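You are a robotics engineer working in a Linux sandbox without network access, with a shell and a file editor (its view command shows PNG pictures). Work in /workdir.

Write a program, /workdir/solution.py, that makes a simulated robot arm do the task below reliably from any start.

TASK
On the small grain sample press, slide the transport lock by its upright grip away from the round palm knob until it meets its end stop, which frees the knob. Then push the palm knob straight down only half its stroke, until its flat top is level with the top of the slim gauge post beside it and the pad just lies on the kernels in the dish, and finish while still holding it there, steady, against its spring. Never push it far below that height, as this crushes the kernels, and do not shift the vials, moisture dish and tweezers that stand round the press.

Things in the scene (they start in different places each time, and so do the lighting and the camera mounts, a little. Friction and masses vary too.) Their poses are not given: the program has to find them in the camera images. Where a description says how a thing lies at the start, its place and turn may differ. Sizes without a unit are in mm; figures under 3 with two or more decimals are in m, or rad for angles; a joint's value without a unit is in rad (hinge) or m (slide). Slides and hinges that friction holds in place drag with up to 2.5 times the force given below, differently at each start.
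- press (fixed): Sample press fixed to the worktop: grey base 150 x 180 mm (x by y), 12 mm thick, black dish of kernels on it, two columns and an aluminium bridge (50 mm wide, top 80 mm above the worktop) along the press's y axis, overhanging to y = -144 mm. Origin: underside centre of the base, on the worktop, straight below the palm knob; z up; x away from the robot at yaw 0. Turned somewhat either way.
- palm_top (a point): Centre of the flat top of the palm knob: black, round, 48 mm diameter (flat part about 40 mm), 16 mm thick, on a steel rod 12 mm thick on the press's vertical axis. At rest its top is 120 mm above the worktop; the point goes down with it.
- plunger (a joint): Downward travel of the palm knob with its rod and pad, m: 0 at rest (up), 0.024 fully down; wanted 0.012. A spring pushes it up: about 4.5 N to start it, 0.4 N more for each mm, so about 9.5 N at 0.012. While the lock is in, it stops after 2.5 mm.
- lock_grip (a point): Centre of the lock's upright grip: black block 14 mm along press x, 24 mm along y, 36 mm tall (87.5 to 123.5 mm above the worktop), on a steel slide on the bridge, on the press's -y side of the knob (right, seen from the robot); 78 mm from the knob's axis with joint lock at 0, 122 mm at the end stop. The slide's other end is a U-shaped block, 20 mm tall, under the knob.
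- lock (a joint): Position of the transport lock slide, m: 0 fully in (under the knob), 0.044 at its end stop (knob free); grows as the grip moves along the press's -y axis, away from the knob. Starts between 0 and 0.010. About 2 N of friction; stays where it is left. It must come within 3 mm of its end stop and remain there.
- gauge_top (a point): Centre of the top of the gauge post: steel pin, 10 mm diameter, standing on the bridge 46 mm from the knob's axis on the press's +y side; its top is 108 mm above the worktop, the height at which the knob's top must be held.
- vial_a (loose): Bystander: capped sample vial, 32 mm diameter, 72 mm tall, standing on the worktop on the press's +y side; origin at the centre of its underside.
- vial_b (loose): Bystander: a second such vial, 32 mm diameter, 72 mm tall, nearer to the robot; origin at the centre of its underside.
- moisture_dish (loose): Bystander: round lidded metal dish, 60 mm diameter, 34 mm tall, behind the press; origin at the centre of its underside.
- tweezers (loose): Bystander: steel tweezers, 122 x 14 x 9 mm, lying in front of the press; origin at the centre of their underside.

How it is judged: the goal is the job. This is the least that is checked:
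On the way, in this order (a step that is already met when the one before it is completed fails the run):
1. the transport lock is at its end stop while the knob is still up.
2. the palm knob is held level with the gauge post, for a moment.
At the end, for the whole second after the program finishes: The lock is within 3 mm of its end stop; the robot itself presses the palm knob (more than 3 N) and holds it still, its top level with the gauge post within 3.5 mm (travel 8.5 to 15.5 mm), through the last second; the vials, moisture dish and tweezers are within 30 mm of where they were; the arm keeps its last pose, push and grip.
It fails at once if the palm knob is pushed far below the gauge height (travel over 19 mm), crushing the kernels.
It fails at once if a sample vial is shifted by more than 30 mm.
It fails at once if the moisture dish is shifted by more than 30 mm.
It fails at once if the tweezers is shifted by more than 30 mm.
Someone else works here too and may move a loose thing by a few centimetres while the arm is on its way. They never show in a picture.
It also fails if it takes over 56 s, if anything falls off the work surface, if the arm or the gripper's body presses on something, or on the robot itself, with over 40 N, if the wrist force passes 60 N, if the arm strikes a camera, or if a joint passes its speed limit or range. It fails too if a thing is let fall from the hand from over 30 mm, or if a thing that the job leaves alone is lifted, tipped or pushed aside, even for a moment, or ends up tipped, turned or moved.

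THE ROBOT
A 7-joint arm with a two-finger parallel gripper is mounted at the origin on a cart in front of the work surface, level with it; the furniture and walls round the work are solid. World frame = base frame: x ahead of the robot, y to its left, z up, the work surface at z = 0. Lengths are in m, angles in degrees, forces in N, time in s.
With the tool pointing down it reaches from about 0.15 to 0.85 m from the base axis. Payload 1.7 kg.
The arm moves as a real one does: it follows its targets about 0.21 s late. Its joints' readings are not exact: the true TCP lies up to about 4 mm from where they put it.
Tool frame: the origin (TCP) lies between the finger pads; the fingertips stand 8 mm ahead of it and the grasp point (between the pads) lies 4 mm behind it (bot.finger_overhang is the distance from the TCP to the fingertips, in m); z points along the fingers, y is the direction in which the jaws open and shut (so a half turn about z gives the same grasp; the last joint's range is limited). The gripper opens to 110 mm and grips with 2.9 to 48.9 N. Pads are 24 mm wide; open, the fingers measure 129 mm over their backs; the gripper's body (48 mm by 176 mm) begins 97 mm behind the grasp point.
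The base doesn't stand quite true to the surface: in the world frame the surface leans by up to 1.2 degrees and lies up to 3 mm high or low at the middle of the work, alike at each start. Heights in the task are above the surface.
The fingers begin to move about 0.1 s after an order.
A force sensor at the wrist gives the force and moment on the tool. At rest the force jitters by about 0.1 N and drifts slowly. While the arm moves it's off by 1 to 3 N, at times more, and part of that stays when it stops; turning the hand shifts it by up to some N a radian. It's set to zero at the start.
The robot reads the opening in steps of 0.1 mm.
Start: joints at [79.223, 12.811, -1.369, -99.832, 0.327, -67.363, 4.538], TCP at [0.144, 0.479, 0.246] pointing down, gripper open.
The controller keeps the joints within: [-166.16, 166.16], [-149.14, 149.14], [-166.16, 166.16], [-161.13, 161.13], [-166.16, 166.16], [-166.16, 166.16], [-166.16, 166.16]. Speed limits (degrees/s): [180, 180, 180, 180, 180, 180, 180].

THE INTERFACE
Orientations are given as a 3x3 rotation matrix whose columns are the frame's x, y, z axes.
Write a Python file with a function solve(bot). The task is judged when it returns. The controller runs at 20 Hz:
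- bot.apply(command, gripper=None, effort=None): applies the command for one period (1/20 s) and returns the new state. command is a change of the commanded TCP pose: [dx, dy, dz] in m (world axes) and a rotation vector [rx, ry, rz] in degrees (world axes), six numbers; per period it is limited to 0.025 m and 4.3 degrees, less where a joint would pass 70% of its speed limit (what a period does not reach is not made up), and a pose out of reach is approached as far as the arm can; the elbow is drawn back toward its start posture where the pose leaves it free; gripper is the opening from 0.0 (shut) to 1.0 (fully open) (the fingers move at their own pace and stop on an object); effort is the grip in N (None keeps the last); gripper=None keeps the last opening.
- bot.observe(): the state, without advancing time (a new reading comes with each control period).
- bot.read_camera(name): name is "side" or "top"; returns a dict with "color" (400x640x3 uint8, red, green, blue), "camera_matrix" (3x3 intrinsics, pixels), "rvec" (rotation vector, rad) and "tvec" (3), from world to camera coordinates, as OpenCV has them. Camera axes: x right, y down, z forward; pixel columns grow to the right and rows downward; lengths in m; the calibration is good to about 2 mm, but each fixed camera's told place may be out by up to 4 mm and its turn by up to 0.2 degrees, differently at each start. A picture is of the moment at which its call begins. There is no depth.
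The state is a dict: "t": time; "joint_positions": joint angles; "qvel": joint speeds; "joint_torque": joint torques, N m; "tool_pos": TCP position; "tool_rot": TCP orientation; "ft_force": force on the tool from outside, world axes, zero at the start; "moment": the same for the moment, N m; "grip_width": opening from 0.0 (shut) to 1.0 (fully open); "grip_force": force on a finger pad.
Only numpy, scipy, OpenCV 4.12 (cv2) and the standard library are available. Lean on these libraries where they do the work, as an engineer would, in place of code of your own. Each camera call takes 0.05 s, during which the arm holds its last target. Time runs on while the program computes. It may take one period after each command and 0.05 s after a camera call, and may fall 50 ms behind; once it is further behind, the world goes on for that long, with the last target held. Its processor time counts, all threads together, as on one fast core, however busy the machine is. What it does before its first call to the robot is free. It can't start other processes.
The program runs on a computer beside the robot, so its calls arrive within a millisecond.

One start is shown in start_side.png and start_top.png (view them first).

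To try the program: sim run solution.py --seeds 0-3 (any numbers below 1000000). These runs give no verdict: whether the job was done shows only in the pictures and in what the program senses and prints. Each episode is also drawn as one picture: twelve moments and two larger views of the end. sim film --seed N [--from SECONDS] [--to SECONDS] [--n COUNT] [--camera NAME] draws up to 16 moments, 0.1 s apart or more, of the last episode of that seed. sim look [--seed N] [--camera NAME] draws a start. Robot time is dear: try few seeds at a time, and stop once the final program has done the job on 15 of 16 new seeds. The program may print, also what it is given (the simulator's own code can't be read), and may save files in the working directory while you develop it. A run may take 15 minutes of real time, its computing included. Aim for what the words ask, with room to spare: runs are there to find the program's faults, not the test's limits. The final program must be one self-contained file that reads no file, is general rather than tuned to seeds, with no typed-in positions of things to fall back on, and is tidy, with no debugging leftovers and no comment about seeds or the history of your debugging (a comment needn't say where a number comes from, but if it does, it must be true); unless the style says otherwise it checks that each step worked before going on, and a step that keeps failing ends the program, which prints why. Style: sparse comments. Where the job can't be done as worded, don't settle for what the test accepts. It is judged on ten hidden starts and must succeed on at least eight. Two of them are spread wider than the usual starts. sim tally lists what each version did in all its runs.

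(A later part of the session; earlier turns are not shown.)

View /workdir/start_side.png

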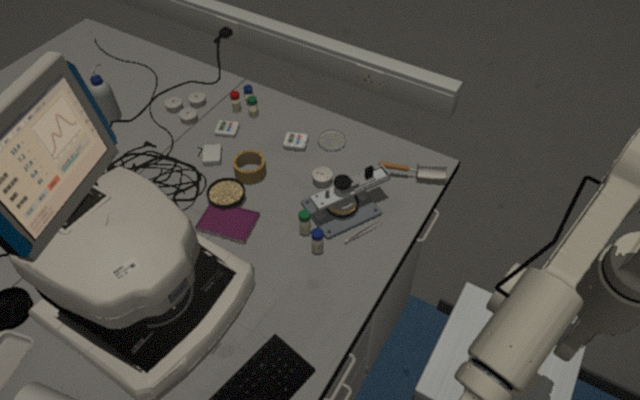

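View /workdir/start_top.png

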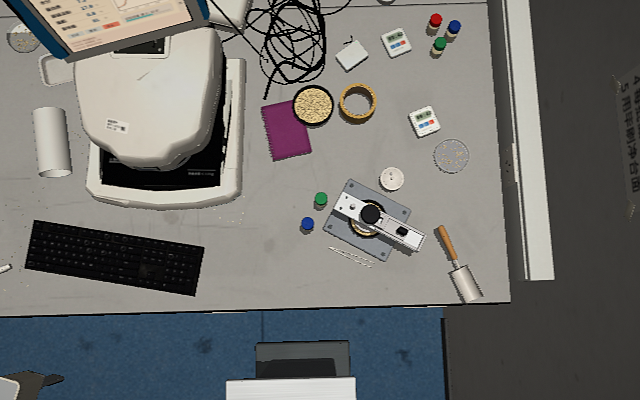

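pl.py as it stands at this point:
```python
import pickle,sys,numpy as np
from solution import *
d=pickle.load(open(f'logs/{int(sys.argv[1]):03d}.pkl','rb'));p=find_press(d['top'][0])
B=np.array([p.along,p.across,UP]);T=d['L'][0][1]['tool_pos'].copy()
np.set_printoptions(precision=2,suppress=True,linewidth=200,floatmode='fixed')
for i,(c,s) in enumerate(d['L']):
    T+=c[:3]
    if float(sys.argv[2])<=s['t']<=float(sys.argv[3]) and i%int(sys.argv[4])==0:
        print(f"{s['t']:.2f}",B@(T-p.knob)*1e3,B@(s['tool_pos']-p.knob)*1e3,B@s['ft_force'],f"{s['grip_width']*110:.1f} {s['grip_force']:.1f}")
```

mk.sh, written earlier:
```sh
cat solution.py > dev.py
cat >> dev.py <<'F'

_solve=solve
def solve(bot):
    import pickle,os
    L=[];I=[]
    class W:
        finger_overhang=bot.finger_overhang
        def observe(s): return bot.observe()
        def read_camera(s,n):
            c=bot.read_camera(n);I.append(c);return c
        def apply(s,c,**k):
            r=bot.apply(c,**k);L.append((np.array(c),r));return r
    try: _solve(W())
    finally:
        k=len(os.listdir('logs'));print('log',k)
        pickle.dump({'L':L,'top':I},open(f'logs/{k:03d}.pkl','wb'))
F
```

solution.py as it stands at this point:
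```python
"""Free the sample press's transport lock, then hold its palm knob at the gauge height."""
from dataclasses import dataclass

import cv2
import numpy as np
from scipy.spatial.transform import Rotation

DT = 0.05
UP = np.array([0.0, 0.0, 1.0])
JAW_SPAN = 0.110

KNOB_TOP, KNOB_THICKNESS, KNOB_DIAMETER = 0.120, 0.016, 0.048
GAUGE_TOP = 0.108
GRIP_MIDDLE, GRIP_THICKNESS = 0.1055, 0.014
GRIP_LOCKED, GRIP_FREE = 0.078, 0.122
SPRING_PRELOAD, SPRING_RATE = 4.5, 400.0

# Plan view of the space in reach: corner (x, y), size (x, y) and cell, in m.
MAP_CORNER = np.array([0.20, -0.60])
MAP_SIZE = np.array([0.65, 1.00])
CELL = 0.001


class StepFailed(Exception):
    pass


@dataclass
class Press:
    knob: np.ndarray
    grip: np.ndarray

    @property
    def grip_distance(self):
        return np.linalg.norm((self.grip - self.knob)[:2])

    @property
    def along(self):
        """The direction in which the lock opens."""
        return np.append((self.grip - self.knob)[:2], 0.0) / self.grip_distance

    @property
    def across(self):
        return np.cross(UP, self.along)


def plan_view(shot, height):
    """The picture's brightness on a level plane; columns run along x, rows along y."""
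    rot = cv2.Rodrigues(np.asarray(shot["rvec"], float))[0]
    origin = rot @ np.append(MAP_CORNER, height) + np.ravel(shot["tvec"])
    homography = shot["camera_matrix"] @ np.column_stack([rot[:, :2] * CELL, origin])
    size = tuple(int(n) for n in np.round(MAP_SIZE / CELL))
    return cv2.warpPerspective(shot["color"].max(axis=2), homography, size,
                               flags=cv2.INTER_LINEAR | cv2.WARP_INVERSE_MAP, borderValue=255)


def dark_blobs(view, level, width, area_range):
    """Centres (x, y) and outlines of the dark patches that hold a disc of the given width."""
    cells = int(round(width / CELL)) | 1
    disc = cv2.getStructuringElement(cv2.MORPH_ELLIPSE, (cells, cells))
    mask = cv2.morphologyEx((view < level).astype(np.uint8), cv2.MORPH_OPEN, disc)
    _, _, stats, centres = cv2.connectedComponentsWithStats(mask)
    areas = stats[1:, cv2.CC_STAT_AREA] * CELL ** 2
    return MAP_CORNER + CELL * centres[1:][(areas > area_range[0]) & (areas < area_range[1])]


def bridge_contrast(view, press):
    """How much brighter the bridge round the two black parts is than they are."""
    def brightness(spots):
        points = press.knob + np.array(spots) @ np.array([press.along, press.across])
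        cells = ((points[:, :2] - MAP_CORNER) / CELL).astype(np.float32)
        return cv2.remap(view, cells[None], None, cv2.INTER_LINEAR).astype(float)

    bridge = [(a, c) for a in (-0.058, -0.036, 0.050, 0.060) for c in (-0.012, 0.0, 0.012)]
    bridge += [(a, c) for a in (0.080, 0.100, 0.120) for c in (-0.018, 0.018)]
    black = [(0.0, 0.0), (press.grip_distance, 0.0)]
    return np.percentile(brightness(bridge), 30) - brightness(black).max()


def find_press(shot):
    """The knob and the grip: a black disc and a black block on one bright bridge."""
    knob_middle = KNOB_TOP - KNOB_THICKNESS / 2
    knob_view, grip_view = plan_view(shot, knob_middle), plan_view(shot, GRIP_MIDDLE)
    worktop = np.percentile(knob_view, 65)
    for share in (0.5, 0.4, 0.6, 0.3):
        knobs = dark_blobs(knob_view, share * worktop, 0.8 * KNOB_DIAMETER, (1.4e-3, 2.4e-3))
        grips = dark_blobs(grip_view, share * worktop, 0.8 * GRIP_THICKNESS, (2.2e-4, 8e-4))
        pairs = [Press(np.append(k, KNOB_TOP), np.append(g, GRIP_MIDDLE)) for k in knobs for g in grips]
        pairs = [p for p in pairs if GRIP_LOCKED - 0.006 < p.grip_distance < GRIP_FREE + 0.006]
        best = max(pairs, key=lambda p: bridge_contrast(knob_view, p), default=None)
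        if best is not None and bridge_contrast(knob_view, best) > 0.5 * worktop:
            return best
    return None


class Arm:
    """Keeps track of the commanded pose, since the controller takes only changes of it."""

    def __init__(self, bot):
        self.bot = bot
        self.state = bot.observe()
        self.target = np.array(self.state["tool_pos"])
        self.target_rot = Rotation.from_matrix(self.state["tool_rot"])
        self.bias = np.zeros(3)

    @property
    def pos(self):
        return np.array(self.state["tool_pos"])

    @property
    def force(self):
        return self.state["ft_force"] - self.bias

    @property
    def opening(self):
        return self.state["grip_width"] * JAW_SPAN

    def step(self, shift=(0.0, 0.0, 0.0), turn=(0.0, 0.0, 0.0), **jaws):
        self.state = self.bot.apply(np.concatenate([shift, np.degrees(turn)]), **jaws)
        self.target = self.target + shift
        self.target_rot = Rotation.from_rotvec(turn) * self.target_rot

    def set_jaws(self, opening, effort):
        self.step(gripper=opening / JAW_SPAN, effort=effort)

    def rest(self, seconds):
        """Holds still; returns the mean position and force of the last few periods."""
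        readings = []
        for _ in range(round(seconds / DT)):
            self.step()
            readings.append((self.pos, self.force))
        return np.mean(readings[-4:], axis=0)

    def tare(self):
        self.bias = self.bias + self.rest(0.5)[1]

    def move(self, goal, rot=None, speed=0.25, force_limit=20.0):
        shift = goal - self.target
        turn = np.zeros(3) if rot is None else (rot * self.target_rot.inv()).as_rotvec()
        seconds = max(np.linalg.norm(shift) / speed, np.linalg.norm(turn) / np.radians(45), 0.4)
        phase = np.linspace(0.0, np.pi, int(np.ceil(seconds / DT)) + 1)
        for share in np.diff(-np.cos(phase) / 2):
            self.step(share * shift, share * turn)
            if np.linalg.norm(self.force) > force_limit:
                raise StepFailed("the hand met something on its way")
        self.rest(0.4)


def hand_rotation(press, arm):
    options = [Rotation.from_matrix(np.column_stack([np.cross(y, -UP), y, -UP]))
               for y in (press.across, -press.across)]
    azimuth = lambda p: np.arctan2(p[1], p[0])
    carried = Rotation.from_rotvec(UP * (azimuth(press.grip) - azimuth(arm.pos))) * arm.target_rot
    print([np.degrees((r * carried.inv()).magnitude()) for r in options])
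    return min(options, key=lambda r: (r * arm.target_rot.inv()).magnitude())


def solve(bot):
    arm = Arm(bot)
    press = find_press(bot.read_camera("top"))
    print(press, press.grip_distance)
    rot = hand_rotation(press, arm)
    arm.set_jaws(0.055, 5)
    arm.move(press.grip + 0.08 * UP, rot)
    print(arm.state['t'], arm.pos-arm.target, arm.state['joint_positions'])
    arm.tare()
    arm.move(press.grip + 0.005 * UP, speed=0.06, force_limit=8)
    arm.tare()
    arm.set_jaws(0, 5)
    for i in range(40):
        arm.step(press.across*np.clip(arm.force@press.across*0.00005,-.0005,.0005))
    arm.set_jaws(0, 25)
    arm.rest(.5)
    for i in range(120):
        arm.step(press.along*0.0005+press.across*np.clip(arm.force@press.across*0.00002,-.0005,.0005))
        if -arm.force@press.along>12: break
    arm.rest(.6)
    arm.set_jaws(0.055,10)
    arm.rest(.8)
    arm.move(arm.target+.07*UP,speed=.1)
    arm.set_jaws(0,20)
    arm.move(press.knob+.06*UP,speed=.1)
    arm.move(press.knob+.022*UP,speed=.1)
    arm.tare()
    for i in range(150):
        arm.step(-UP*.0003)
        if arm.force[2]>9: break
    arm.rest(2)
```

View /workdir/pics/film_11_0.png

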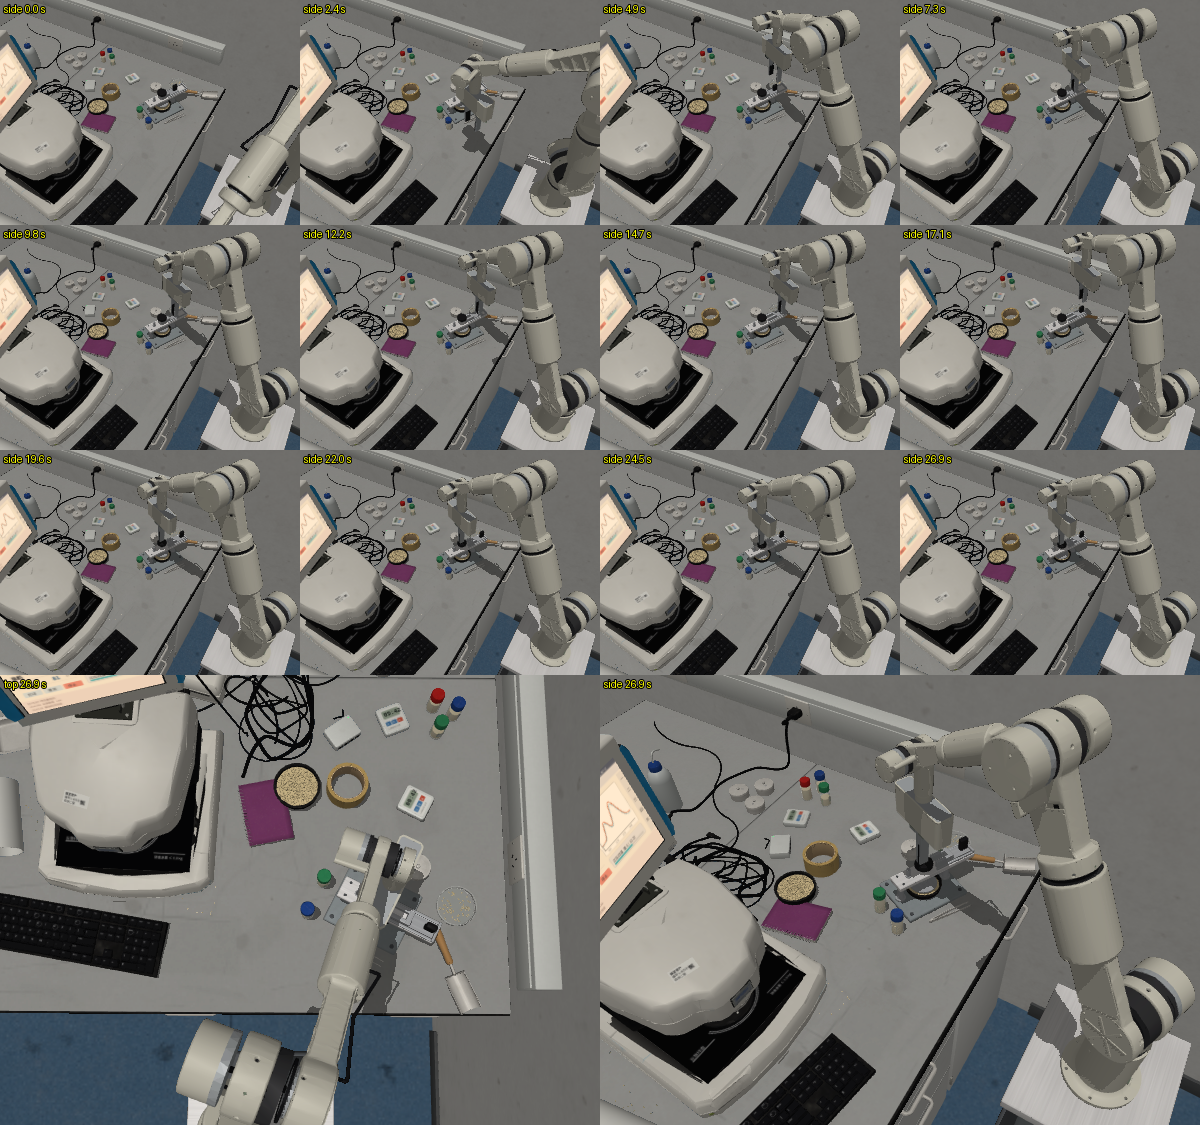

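```bash
cd /workdir; cp percep.py solution.py; python3 - <<'E'
s=open('solution.py').read()
s=s.replace("from scipy.spatial.transform import Rotation\n","")
s=s.replace("Centres (x, y) and outlines of","Centres (x, y) of")
s=s.replace("""SPRING_PRELOAD, SPRING_RATE = 4.5, 400.0
""","""SPRING_PRELOAD, SPRING_RATE = 4.5, 400.0
STROKE = KNOB_TOP - GAUGE_TOP

TRAVEL_HEIGHT = 0.185
JAWS_CLEAR = 0.050
STOP_FORCE, TOUCH_FORCE = 10.0, 2.5
ATTEMPTS = 2
""")
s+='''

def heading(vector):
    return np.arctan2(vector[1], vector[0])


class Arm:
    """Keeps track of the commanded position, since the controller takes only changes of it."""

    def __init__(self, bot):
        self.bot = bot
        self.state = bot.observe()
        self.target = self.pos
        self.bias = np.zeros(3)

    @property
    def pos(self):
        return np.array(self.state["tool_pos"])

    @property
    def force(self):
        return self.state["ft_force"] - self.bias

    @property
    def opening(self):
        return self.state["grip_width"] * JAW_SPAN

    def step(self, shift=(0.0, 0.0, 0.0), turn=0.0, opening=None, effort=None):
        gripper = None if opening is None else opening / JAW_SPAN
        self.state = self.bot.apply([*shift, 0.0, 0.0, np.degrees(turn)], gripper, effort)
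        self.target = self.target + shift

    def give_way(self, *axes):
        """A small shift that lets the hand be guided along the given axes."""
        pull = 0.1 * (self.pos - self.target) + 2e-5 * self.force
        return sum(axis * np.clip(pull @ axis, -5e-4, 5e-4) for axis in axes)

    def rest(self, seconds):
        """Holds still; returns the mean position and force of the last few periods."""
        readings = []
        for _ in range(round(seconds / DT)):
            self.step()
            readings.append((self.pos, self.force))
        return np.mean(readings[-4:], axis=0)

    def tare(self):
        self.bias = self.bias + self.rest(0.3)[1]

    def move(self, goal, turn=0.0, speed=0.22, force_limit=20.0):
        shift = goal - self.target
        seconds = max(np.linalg.norm(shift) / speed, abs(turn) / np.radians(45), 0.5)
        phase = np.linspace(0.0, np.pi, int(np.ceil(seconds / DT)) + 1)
        for share in np.append(np.diff(-np.cos(phase) / 2), np.zeros(8)):
            self.step(share * shift, share * turn)
            if np.linalg.norm(self.force) > force_limit:
                self.target, overshoot = self.target, self.pos - self.target
                self.step(overshoot)
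                raise StepFailed("the hand met something on its way")
        if np.linalg.norm(self.pos - goal) > 0.008:
            raise StepFailed(f"the arm did not reach {goal.round(3)}")

    def move_above(self, point, turn=0.0):
        self.move(np.append(point[:2], TRAVEL_HEIGHT), turn)

    def rise(self):
        self.move(np.append(self.target[:2], TRAVEL_HEIGHT), speed=0.1, force_limit=np.inf)


def look(bot):
    for _ in range(3):
        press = find_press(bot.read_camera("top"))
        if press is not None:
            return press
    raise StepFailed("the knob and the lock's grip are not to be seen in the top camera")


def turn_to_grip(arm, press):
    """The hand's turn that sets the jaws across the slide with the last joint nearest mid-range."""
    swing = heading(press.grip) - heading(arm.pos)
    jaws = heading(arm.state["tool_rot"][:, 1])
    last_joint = np.radians(arm.state["joint_positions"][-1])
    neutral = swing + last_joint
    return neutral + (heading(press.across) - jaws - neutral + np.pi / 2) % np.pi - np.pi / 2


def grasp_grip(arm, press):
    arm.step(opening=JAWS_CLEAR, effort=5.0)
    arm.move_above(press.grip, turn_to_grip(arm, press))
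    arm.tare()
    arm.move(press.grip + 0.006 * UP, speed=0.06, force_limit=8.0)
    arm.tare()
    for opening in np.append(np.linspace(JAWS_CLEAR, 0.0, 22), np.zeros(30)):
        arm.step(arm.give_way(press.across), opening=opening)
        if opening == 0.0 and arm.opening < GRIP_THICKNESS + 0.001:
            break
    for _ in range(8):
        arm.step(arm.give_way(press.across), effort=25.0)
    if abs(arm.opening - GRIP_THICKNESS) > 0.003:
        raise StepFailed(f"the jaws closed to {arm.opening * 1e3:.1f} mm, not on the lock's grip")


def slide_to_stop(arm, press):
    along, start = press.along, arm.pos
    expected = GRIP_FREE - press.grip_distance
    travel = [0.0] * 4
    while -arm.force @ along < STOP_FORCE or travel[-1] - travel[-4] > 0.0005:
        if (arm.target - start) @ along > expected + 0.015 or np.linalg.norm(arm.force) > 30.0:
            raise StepFailed("the lock's end stop was not felt")
        speed = 0.018 if travel[-1] < expected - 0.008 else 0.008
        arm.step(speed * DT * along + arm.give_way(press.across, UP))
        travel.append((arm.pos - start) @ along)

    # Ease off, so that the hand does not spring forward when it lets go.
    for _ in range(15):
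        if -arm.force @ along < 0.7 * STOP_FORCE:
            break
        arm.step(-0.0004 * along)
    print(f"lock slid {travel[-1] * 1e3:.1f} mm of an expected {expected * 1e3:.1f} mm")
    if travel[-1] < expected - 0.005:
        raise StepFailed("the lock stuck short of its end stop")


def step_aside(arm, press):
    """Swings the arm out of the top camera's view of the press."""
    angle = heading(press.knob) + np.radians(30)
    arm.move_above(0.36 * np.array([np.cos(angle), np.sin(angle)]))


def free_lock(arm, press):
    """Returns where the knob is, corrected by where the fingers found the slide."""
    try:
        grasp_grip(arm, press)
        offset = ((arm.pos - press.grip) @ press.across) * press.across
        slide_to_stop(arm, press)
    finally:
        arm.step(opening=JAWS_CLEAR)
        arm.rest(0.4)
        arm.rise()
        step_aside(arm, press)
        press.grip = look(arm.bot).grip
    print(f"grip seen {press.grip_distance * 1e3:.1f} mm from the knob")
    if press.grip_distance < GRIP_FREE - 0.003:
        raise StepFailed("the lock is seen short of its end stop")
    return press.knob + offset


def touch_knob(arm, knob):
    """The TCP's height when the fingertips rest on the knob; the spring's preload marks it."""
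    nominal = knob + arm.bot.finger_overhang * UP
    arm.step(opening=0.0, effort=25.0)
    arm.move_above(knob)
    arm.tare()
    arm.move(nominal + 0.016 * UP, speed=0.06, force_limit=6.0)
    arm.tare()
    heights = []
    while len(heights) < 2:
        if arm.pos[2] < nominal[2] - 0.016:
            raise StepFailed("the knob was not felt")
        arm.step(-0.007 * DT * UP)
        heights = heights + [arm.pos[2]] if arm.force[2] > TOUCH_FORCE else []
    return heights[0]


def push_to_gauge(arm, top):
    for _ in range(round(6.0 / DT)):
        travel = top - arm.pos[2]
        if abs(arm.force[2] - SPRING_PRELOAD - SPRING_RATE * travel) > 4.0:
            raise StepFailed(f"{arm.force[2]:.1f} N at {travel * 1e3:.1f} mm does not fit the spring")
        if travel > STROKE - 0.0002:
            break
        arm.step(-np.clip(1.2 * (STROKE - travel), 0.0008, 0.006) * DT * UP)
    pos, force = arm.rest(1.5)
    travel = top - pos[2]
    print(f"knob held {travel * 1e3:.1f} mm down with {force[2]:.1f} N")
    if abs(travel - STROKE) > 0.0015 or abs(force[2] - SPRING_PRELOAD - SPRING_RATE * STROKE) > 2.5:
        raise StepFailed("the knob is not held at the gauge height")


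def hold_knob(arm, knob):
    try:
        push_to_gauge(arm, touch_knob(arm, knob))
    except StepFailed:
        arm.rise()
        raise


def retry(step, *args):
    for attempt in range(1, ATTEMPTS + 1):
        try:
            return step(*args)
        except StepFailed as failure:
            if attempt == ATTEMPTS:
                raise
            print(f"trying again: {failure}")


def solve(bot):
    arm = Arm(bot)
    try:
        knob = retry(free_lock, arm, look(bot))
        retry(hold_knob, arm, knob)
    except StepFailed as failure:
        print(f"stopped: {failure}")
'''
s=s.replace("""                self.target, overshoot = self.target, self.pos - self.target
                self.step(overshoot)
""","""                for part in np.tile((self.pos - self.target) / 4, (4, 1)):
                    self.step(part)
""")
open('solution.py','w').write(s)
E
sed -i 's/def apply(s,c,\*\*k)/def apply(s,c,*a,**k)/; s/bot.apply(c,\*\*k)/bot.apply(c,*a,**k)/; s/k=len(os.listdir(.logs.));print(.log.,k)/k=len(os.listdir("logs"));print("log",k,"j7",min(r["joint_positions"][6] for c,r in L),max(r["joint_positions"][6] for c,r in L))/' mk.sh
sh mk.sh; sim run dev.py --seeds 9; python3 pl.py 1 4 40 3
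```

```text
seed 9: ran (27.4 s)
  peaks (forces smoothed over 0.04 s; joint_speed as a share of its limit): {'wrist_N': 13.52, 'joint_speed': 0.29}
  printed:
    lock slid 39.3 mm of an expected 39.1 mm
    grip seen 122.5 mm from the knob
    knob held 12.1 mm down with 9.4 N
    log 1 j7 4.537334019291814 96.78960252383627
seed 9 drawn, picture: /workdir/pics/film_12_9.png
1 run
4.00 [80.08 -1.05 65.19] [67.07 -7.75 67.42] [-0.15 -0.48 -0.35] 50.0 0.0
4.15 [82.88  0.02 64.98] [76.65 -2.92 66.34] [-0.25 -0.52  0.23] 50.0 0.0
4.30 [82.88  0.02 64.98] [81.01 -0.90 65.18] [ 0.06 -0.99  0.24] 50.0 0.0
4.45 [82.88  0.02 64.98] [81.97  0.05 65.20] [-0.42 -0.61 -0.13] 50.0 0.0
4.60 [82.88  0.02 64.98] [82.44  0.45 65.73] [-0.17 -1.01 -0.12] 50.0 0.0
4.75 [82.88  0.02 64.98] [82.47  0.23 65.64] [-0.12 -0.85 -0.07] 50.0 0.0
4.90 [82.88  0.02 64.69] [82.52  0.16 65.60] [-0.11 -0.88 -0.07] 50.0 0.0
5.05 [82.88  0.02 60.44] [82.63  0.18 65.20] [ 0.03 -0.89 -0.07] 50.0 0.0
5.20 [82.88  0.02 51.66] [82.69  0.23 61.90] [-0.01 -1.10  0.61] 50.0 0.0
5.35 [82.88  0.02 39.59] [82.68  0.28 55.18] [-0.36 -0.49 -0.01] 50.0 0.0
5.50 [82.88  0.02 25.93] [82.70  0.29 44.14] [-0.58 -2.07  0.33] 50.0 0.0
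5.65 [82.88  0.02 12.59] [82.61  0.16 30.56] [ 0.22 -1.41  0.02] 50.0 0.0
5.80 [82.88  0.02  1.44] [82.59  0.07 17.12] [ 0.35 -0.79 -0.33] 50.0 0.0
5.95 [82.88  0.02 -5.94] [82.57  0.02  5.51] [-0.18 -0.91  0.32] 50.0 0.0
6.10 [82.88  0.02 -8.52] [82.55  0.03 -2.76] [ 0.00 -0.60 -0.44] 50.0 0.0
6.25 [82.88  0.02 -8.52] [82.57  0.04 -6.72] [-0.20 -0.85 -0.15] 50.0 0.0
6.40 [82.88  0.02 -8.52] [82.54 -0.07 -8.54] [-0.07 -0.97 -0.31] 50.0 0.0
6.55 [82.88  0.02 -8.52] [82.54  0.03 -8.46] [-0.17 -0.75  0.08] 50.0 0.0
6.70 [82.88  0.02 -8.52] [82.60  0.11 -8.09] [ 0.02 -0.73 -0.03] 50.0 0.0
6.85 [82.88  0.03 -8.52] [82.60  0.12 -7.98] [ 0.05 -0.82 -0.12] 50.0 0.0
7.00 [82.88  0.07 -8.52] [82.59  0.14 -7.95] [ 0.05 -0.99 -0.09] 48.6 0.0
7.15 [82.88  0.09 -8.52] [82.59  0.14 -7.95] [ 0.13 -0.90 -0.16] 41.9 0.0
7.30 [82.88  0.12 -8.52] [82.58  0.18 -7.96] [ 0.01 -0.94 -0.01] 34.7 0.0
7.45 [82.88  0.14 -8.52] [82.58  0.21 -7.94] [-0.03 -0.96  0.01] 27.6 0.0
7.60 [82.88 -0.26 -8.52] [82.66 -2.73 -8.11] [-2.45 -8.37  4.65] 20.5 3.5
7.75 [82.88 -1.65 -8.52] [82.76 -4.87 -8.14] [ -2.81 -10.82   6.06] 16.2 4.9
7.90 [82.88 -3.15 -8.52] [82.75 -5.89 -8.11] [-2.36 -9.41  4.72] 14.2 5.0
8.05 [82.88 -4.32 -8.52] [82.75 -5.96 -8.08] [-1.52 -6.89  2.99] 14.0 24.8
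8.20 [82.88 -5.05 -8.52] [82.72 -6.01 -8.06] [-0.90 -5.02  1.62] 14.0 24.8
8.35 [83.78 -5.54 -8.44] [82.73 -6.00 -8.06] [-0.70 -5.52  1.64] 14.0 24.8
8.50 [86.48 -5.91 -8.25] [82.84 -5.97 -8.09] [-3.29 -6.86  3.39] 13.9 24.8
8.65 [89.18 -6.18 -7.98] [84.26 -6.04 -8.09] [-3.36 -4.83  2.67] 13.9 24.8
8.80 [91.88 -6.32 -8.02] [86.53 -6.07 -7.99] [-3.38 -3.42 -3.29] 13.9 24.8
8.95 [94.58 -6.35 -8.22] [89.79 -6.08 -7.96] [-3.24 -3.23 -4.90] 13.9 24.8
9.10 [97.28 -6.39 -8.41] [92.96 -6.11 -7.95] [-3.03 -3.19 -4.82] 13.9 24.8
9.25 [99.98 -6.42 -8.53] [95.94 -6.11 -7.93] [-2.84 -2.83 -4.36] 13.9 24.8
9.40 [102.68  -6.43  -8.61] [98.78 -6.15 -7.93] [-3.28 -2.58 -4.37] 13.9 24.8
9.55 [105.38  -6.45  -8.66] [101.58  -6.15  -7.93] [-3.02 -2.17 -3.92] 13.9 24.8
9.70 [108.08  -6.45  -8.67] [104.34  -6.17  -7.92] [-3.20 -2.14 -3.42] 13.9 24.8
9.85 [110.78  -6.44  -8.63] [107.06  -6.18  -7.92] [-2.67 -1.95 -2.71] 13.9 24.8
10.00 [113.48  -6.42  -8.59] [109.74  -6.18  -7.92] [-3.35 -2.25 -2.91] 13.9 24.8
10.15 [116.18  -6.43  -8.55] [112.43  -6.21  -7.91] [-3.04 -2.57 -2.87] 13.9 24.8
10.30 [118.38  -6.43  -8.52] [115.12  -6.21  -7.91] [-2.91 -1.66 -2.63] 13.9 24.8
10.45 [119.58  -6.42  -8.49] [117.46  -6.22  -7.90] [-3.18 -2.04 -2.52] 13.9 24.8
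10.60 [120.78  -6.42  -8.46] [118.87  -6.25  -7.89] [-3.12 -1.89 -2.50] 13.9 24.8
10.75 [121.98  -6.42  -8.46] [120.07  -6.25  -7.90] [-3.09 -1.85 -2.43] 13.9 24.8
10.90 [123.18  -6.41  -8.43] [121.30  -6.24  -7.87] [-2.92 -1.40 -2.53] 13.9 24.8
11.05 [124.38  -6.39  -8.40] [121.90  -6.24  -7.92] [-5.33 -2.22 -1.43] 13.9 24.8
11.20 [125.58  -6.43  -8.31] [121.96  -6.23  -7.96] [-7.50 -2.59  0.09] 13.9 24.8
11.35 [126.78  -6.47  -8.18] [122.01  -6.20  -7.99] [-9.97 -3.51  1.14] 13.9 24.8
11.50 [126.38  -6.49  -8.14] [122.06  -6.18  -8.00] [-11.92  -3.95   2.35] 13.9 24.8
11.65 [125.18  -6.49  -8.14] [122.08  -6.18  -8.02] [-12.20  -4.77   3.49] 14.0 24.8
11.80 [123.98  -6.49  -8.14] [122.06  -6.18  -8.03] [-11.06  -4.89   3.60] 14.0 24.9
11.95 [122.78  -6.49  -8.14] [122.02  -6.21  -7.99] [-8.28 -3.89  1.76] 14.0 24.8
12.10 [121.98  -6.49  -8.14] [121.98  -6.20  -7.92] [-5.99 -3.29  0.47] 13.9 24.8
12.25 [121.98  -6.49  -8.14] [123.95  -5.56  -7.31] [ 0.15 -0.89 -0.38] 23.9 0.0
12.40 [121.98  -6.49  -8.14] [123.42  -5.81  -7.09] [-0.22 -0.89 -0.07] 46.0 0.0
12.55 [121.98  -6.49  -7.34] [122.49  -6.03  -7.37] [ 0.32 -0.97  0.08] 49.8 0.0
12.70 [121.98  -6.49   3.96] [121.70  -6.44  -6.63] [ 0.14 -0.65 -0.41] 50.0 0.0
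12.85 [121.98  -6.49  24.60] [120.97  -7.39   1.34] [ 0.06 -0.90 -0.69] 50.0 0.0
13.00 [121.98  -6.49  46.70] [121.60  -6.53  19.81] [-0.27 -0.42  0.28] 50.0 0.0
13.15 [121.98  -6.49  61.82] [121.95  -6.07  41.15] [ 0.38 -2.11  0.50] 50.0 0.0
13.30 [121.98  -6.49  64.98] [122.04  -5.93  57.49] [ 0.50 -0.92  0.91] 50.0 0.0
13.45 [121.98  -6.49  64.98] [121.83  -6.21  63.78] [-0.04 -0.96 -0.14] 50.0 0.0
13.60 [121.98  -6.49  64.98] [121.56  -6.55  64.68] [ 0.00 -0.88 -0.25] 50.0 0.0
13.75 [119.17  -7.21  64.98] [121.58  -6.52  65.04] [ 0.07 -0.76 -0.40] 50.0 0.0
13.90 [104.64 -10.89  64.98] [120.09  -7.15  65.99] [ 1.09 -0.70  0.01] 50.0 0.0
14.05 [ 78.61 -17.50  64.98] [107.87  -9.97  65.54] [ 0.16 -0.61  0.32] 50.0 0.0
14.20 [ 42.78 -26.59  64.98] [ 84.66 -15.34  65.64] [ 0.93 -1.36  0.81] 50.0 0.0
14.35 [ -0.55 -37.58  64.98] [ 51.97 -23.27  65.91] [ 0.16  0.21 -0.20] 50.0 0.0
14.50 [-48.59 -49.76  64.98] [ 11.16 -33.37  66.15] [ 0.92 -0.42 -1.80] 50.0 0.0
14.65 [-98.22 -62.35  64.98] [-34.41 -45.55  66.39] [ 0.49 -0.73  0.98] 50.0 0.0
14.80 [-146.25  -74.54   64.98] [-83.64 -57.59  66.43] [ 1.11 -0.41  0.22] 50.0 0.0
14.95 [-189.58  -85.53   64.98] [-132.01  -69.73   66.42] [-0.55  0.13 -0.37] 50.0 0.0
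15.10 [-225.42  -94.62   64.98] [-176.11  -81.15   66.40] [-1.19 -0.77 -1.17] 50.0 0.0
15.25 [-251.44 -101.22   64.98] [-213.58  -90.99   66.34] [-0.05 -0.63 -0.53] 50.0 0.0
15.40 [-265.98 -104.91   64.98] [-242.15  -98.60   66.26] [-0.07 -1.34 -0.77] 50.0 0.0
15.55 [-268.79 -105.62   64.98] [-259.94 -103.41   66.19] [-0.73 -1.38 -0.34] 50.0 0.0
15.70 [-268.79 -105.62   64.98] [-267.58 -104.81   65.95] [-0.03 -1.05 -0.22] 50.0 0.0
15.85 [-268.79 -105.62   64.98] [-268.56 -105.67   65.85] [ 0.19 -0.95  0.34] 50.0 0.0
16.05 [-267.88 -105.28   64.98] [-268.79 -106.18   65.33] [ 0.23 -1.07  0.13] 50.0 0.0
16.20 [-254.49 -100.32   64.98] [-267.83 -105.30   65.46] [-0.26 -1.45 -0.16] 32.6 0.0
16.35 [-226.61  -89.99   64.98] [-258.32 -101.08   65.58] [-0.69 -0.86 -0.52] 8.8 0.0
16.50 [-187.61  -75.53   64.98] [-235.16  -91.64   65.63] [-0.74 -1.29 -0.03] 0.4 0.0
16.65 [-142.19  -58.70   64.98] [-199.94  -78.07   65.76] [-0.43 -0.72 -0.17] 0.4 0.0
16.80 [-95.83 -41.52  64.98] [-157.37  -61.87   65.81] [-0.19 -1.43  0.40] 0.4 0.0
16.95 [-54.12 -26.06  64.98] [-111.82  -44.97   65.78] [-0.26 -2.11 -1.98] 0.4 0.0
17.10 [-22.08 -14.18  64.98] [-68.87 -29.44  65.62] [ 0.05 -0.53 -0.10] 0.4 0.0
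17.25 [-3.59 -7.33 64.98] [-33.79 -17.10  65.33] [-0.53 -0.84 -0.28] 0.4 0.0
17.40 [ 0.03 -5.99 64.98] [-10.18 -10.10  65.16] [ 0.85 -0.57  0.04] 0.4 0.0
17.55 [ 0.03 -5.99 64.98] [-2.39 -7.16 65.24] [ 0.59 -0.75  0.10] 0.4 0.0
17.70 [ 0.03 -5.99 64.98] [-1.43 -6.10 65.65] [ 0.17 -0.83 -0.03] 0.4 0.0
17.85 [ 0.03 -5.99 64.98] [-0.99 -5.83 65.70] [-0.05 -0.86 -0.09] 0.4 0.0
18.00 [ 0.03 -5.99 64.98] [-0.60 -5.75 65.60] [ 0.02 -0.96 -0.01] 0.4 0.0
18.15 [ 0.03 -5.99 62.95] [-0.30 -5.62 65.49] [-0.07 -1.20  0.18] 0.4 0.0
18.30 [ 0.03 -5.99 53.38] [-0.01 -5.24 64.55] [-0.46 -0.90  0.64] 0.4 0.0
18.45 [ 0.03 -5.99 39.92] [-0.09 -5.50 56.70] [ 1.16 -1.32  0.46] 0.4 0.0
18.60 [ 0.03 -5.99 28.46] [-0.28 -5.83 44.21] [-0.14 -0.54  0.15] 0.4 0.0
18.75 [ 0.03 -5.99 23.98] [-0.38 -6.09 32.50] [ 0.21 -0.81 -0.09] 0.4 0.0
18.90 [ 0.03 -5.99 23.98] [-0.37 -6.12 26.35] [-0.46 -0.85  0.15] 0.4 0.0
19.05 [ 0.03 -5.99 23.98] [-0.22 -5.83 25.12] [ 0.14 -1.09  0.30] 0.4 0.0
19.20 [ 0.03 -5.99 23.98] [-0.22 -5.80 24.77] [ 0.11 -1.13  0.25] 0.4 0.0
19.35 [ 0.03 -5.99 23.98] [-0.24 -5.86 24.49] [ 0.08 -0.96  0.14] 0.4 0.0
19.50 [ 0.03 -5.99 23.63] [-0.28 -5.90 24.28] [ 0.22 -0.84  0.27] 0.4 0.0
19.65 [ 0.03 -5.99 22.58] [-0.27 -5.90 24.01] [ 0.23 -0.91 -0.10] 0.4 0.0
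19.80 [ 0.03 -5.99 21.53] [-0.26 -5.86 23.53] [-0.08 -0.80  0.22] 0.4 0.0
19.95 [ 0.03 -5.99 20.48] [-0.21 -5.79 22.88] [ 0.23 -1.01  0.06] 0.4 0.0
20.10 [ 0.03 -5.99 19.43] [-0.24 -5.83 21.63] [ 0.02 -0.96 -0.25] 0.4 0.0
20.25 [ 0.03 -5.99 18.38] [-0.27 -5.87 20.40] [ 0.19 -1.01 -0.00] 0.4 0.0
20.40 [ 0.03 -5.99 17.33] [-0.27 -5.87 19.29] [-0.21 -1.00  0.22] 0.4 0.0
20.55 [ 0.03 -5.99 16.28] [-0.26 -5.89 18.22] [ 0.15 -1.17  0.11] 0.4 0.0
20.70 [ 0.03 -5.99 15.23] [-0.28 -5.87 17.17] [-0.00 -0.69  0.07] 0.4 0.0
20.85 [ 0.03 -5.99 14.18] [-0.26 -5.90 16.11] [-0.21 -0.75  0.16] 0.4 0.0
21.00 [ 0.03 -5.99 13.13] [-0.26 -5.88 15.07] [ 0.22 -0.91 -0.05] 0.4 0.0
21.15 [ 0.03 -5.99 12.08] [-0.26 -5.91 14.00] [ 0.00 -1.03 -0.15] 0.4 0.0
21.30 [ 0.03 -5.99 11.03] [-0.25 -5.88 12.97] [ 0.02 -0.97 -0.05] 0.4 0.0
21.45 [ 0.03 -5.99  9.98] [-0.27 -5.90 11.90] [ 0.11 -1.28  0.15] 0.4 0.0
21.60 [ 0.03 -5.99  8.98] [-0.24 -5.83 11.52] [-1.17 -2.33  4.71] 0.4 2.4
21.75 [ 0.03 -5.99  8.08] [-0.23 -5.82 10.33] [-1.16 -2.23  5.36] 0.4 2.6
21.90 [ 0.03 -5.99  7.18] [-0.23 -5.81  9.40] [-1.23 -2.15  5.79] 0.4 2.8
22.05 [ 0.03 -5.99  6.28] [-0.22 -5.81  8.56] [-1.27 -2.53  6.31] 0.4 3.0
22.20 [ 0.03 -5.99  5.38] [-0.22 -5.78  7.72] [-1.42 -2.58  6.52] 0.4 3.2
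22.35 [ 0.03 -5.99  4.48] [-0.21 -5.81  6.86] [-1.38 -2.61  6.74] 0.4 3.3
22.50 [ 0.03 -5.99  3.58] [-0.19 -5.78  6.02] [-1.84 -2.55  7.02] 0.4 3.5
22.65 [ 0.03 -5.99  2.68] [-0.20 -5.77  5.18] [-1.50 -2.70  7.28] 0.4 3.7
22.80 [ 0.03 -5.99  1.80] [-0.20 -5.76  4.34] [-1.56 -2.95  7.72] 0.4 3.8
22.95 [ 0.03 -5.99  1.03] [-0.19 -5.75  3.50] [-2.03 -2.95  7.80] 0.4 4.0
23.10 [ 0.03 -5.99  0.42] [-0.20 -5.75  2.76] [-1.67 -2.99  8.81] 0.4 4.1
23.25 [ 0.03 -5.99 -0.07] [-0.18 -5.72  2.15] [-1.76 -3.18  8.54] 0.4 4.3
23.40 [ 0.03 -5.99 -0.45] [-0.18 -5.73  1.65] [-2.00 -3.08  8.81] 0.4 4.4
23.55 [ 0.03 -5.99 -0.76] [-0.19 -5.73  1.25] [-2.03 -2.99  9.11] 0.4 4.4
23.70 [ 0.03 -5.99 -0.99] [-0.17 -5.74  0.94] [-1.90 -3.08  9.02] 0.4 4.5
23.85 [ 0.03 -5.99 -1.18] [-0.18 -5.72  0.69] [-1.72 -3.03  8.91] 0.4 4.5
24.00 [ 0.03 -5.99 -1.32] [-0.17 -5.73  0.49] [-1.90 -3.09  9.09] 0.4 4.6
24.15 [ 0.03 -5.99 -1.44] [-0.18 -5.73  0.36] [-1.84 -3.28  9.17] 0.4 4.6
24.30 [ 0.03 -5.99 -1.56] [-0.17 -5.71  0.26] [-1.87 -3.16  9.37] 0.4 4.6
24.45 [ 0.03 -5.99 -1.68] [-0.17 -5.71  0.13] [-1.85 -3.14  9.32] 0.4 4.7
24.60 [ 0.03 -5.99 -1.80] [-0.19 -5.71  0.00] [-1.82 -3.04  9.36] 0.4 4.7
24.75 [ 0.03 -5.99 -1.80] [-0.17 -5.72 -0.09] [-2.01 -3.13  9.64] 0.4 4.7
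24.90 [ 0.03 -5.99 -1.80] [-0.15 -5.73 -0.14] [-1.91 -3.15  9.52] 0.4 4.7
25.05 [ 0.03 -5.99 -1.80] [-0.16 -5.72 -0.16] [-1.82 -3.11  9.44] 0.4 4.7
25.20 [ 0.03 -5.99 -1.80] [-0.17 -5.73 -0.18] [-2.03 -3.21  9.44] 0.4 4.7
25.35 [ 0.03 -5.99 -1.80] [-0.17 -5.72 -0.19] [-1.94 -3.18  9.65] 0.4 4.7
25.50 [ 0.03 -5.99 -1.80] [-0.17 -5.72 -0.20] [-1.88 -3.19  9.60] 0.4 4.7
25.65 [ 0.03 -5.99 -1.80] [-0.18 -5.72 -0.23] [-1.83 -3.24  9.51] 0.4 4.7
25.80 [ 0.03 -5.99 -1.80] [-0.18 -5.70 -0.23] [-1.92 -3.19  9.43] 0.4 4.7
25.95 [ 0.03 -5.99 -1.80] [-0.19 -5.72 -0.26] [-1.93 -3.15  9.51] 0.4 4.7
26.10 [ 0.03 -5.99 -1.80] [-0.17 -5.73 -0.28] [-1.73 -3.19  9.57] 0.4 4.7
```

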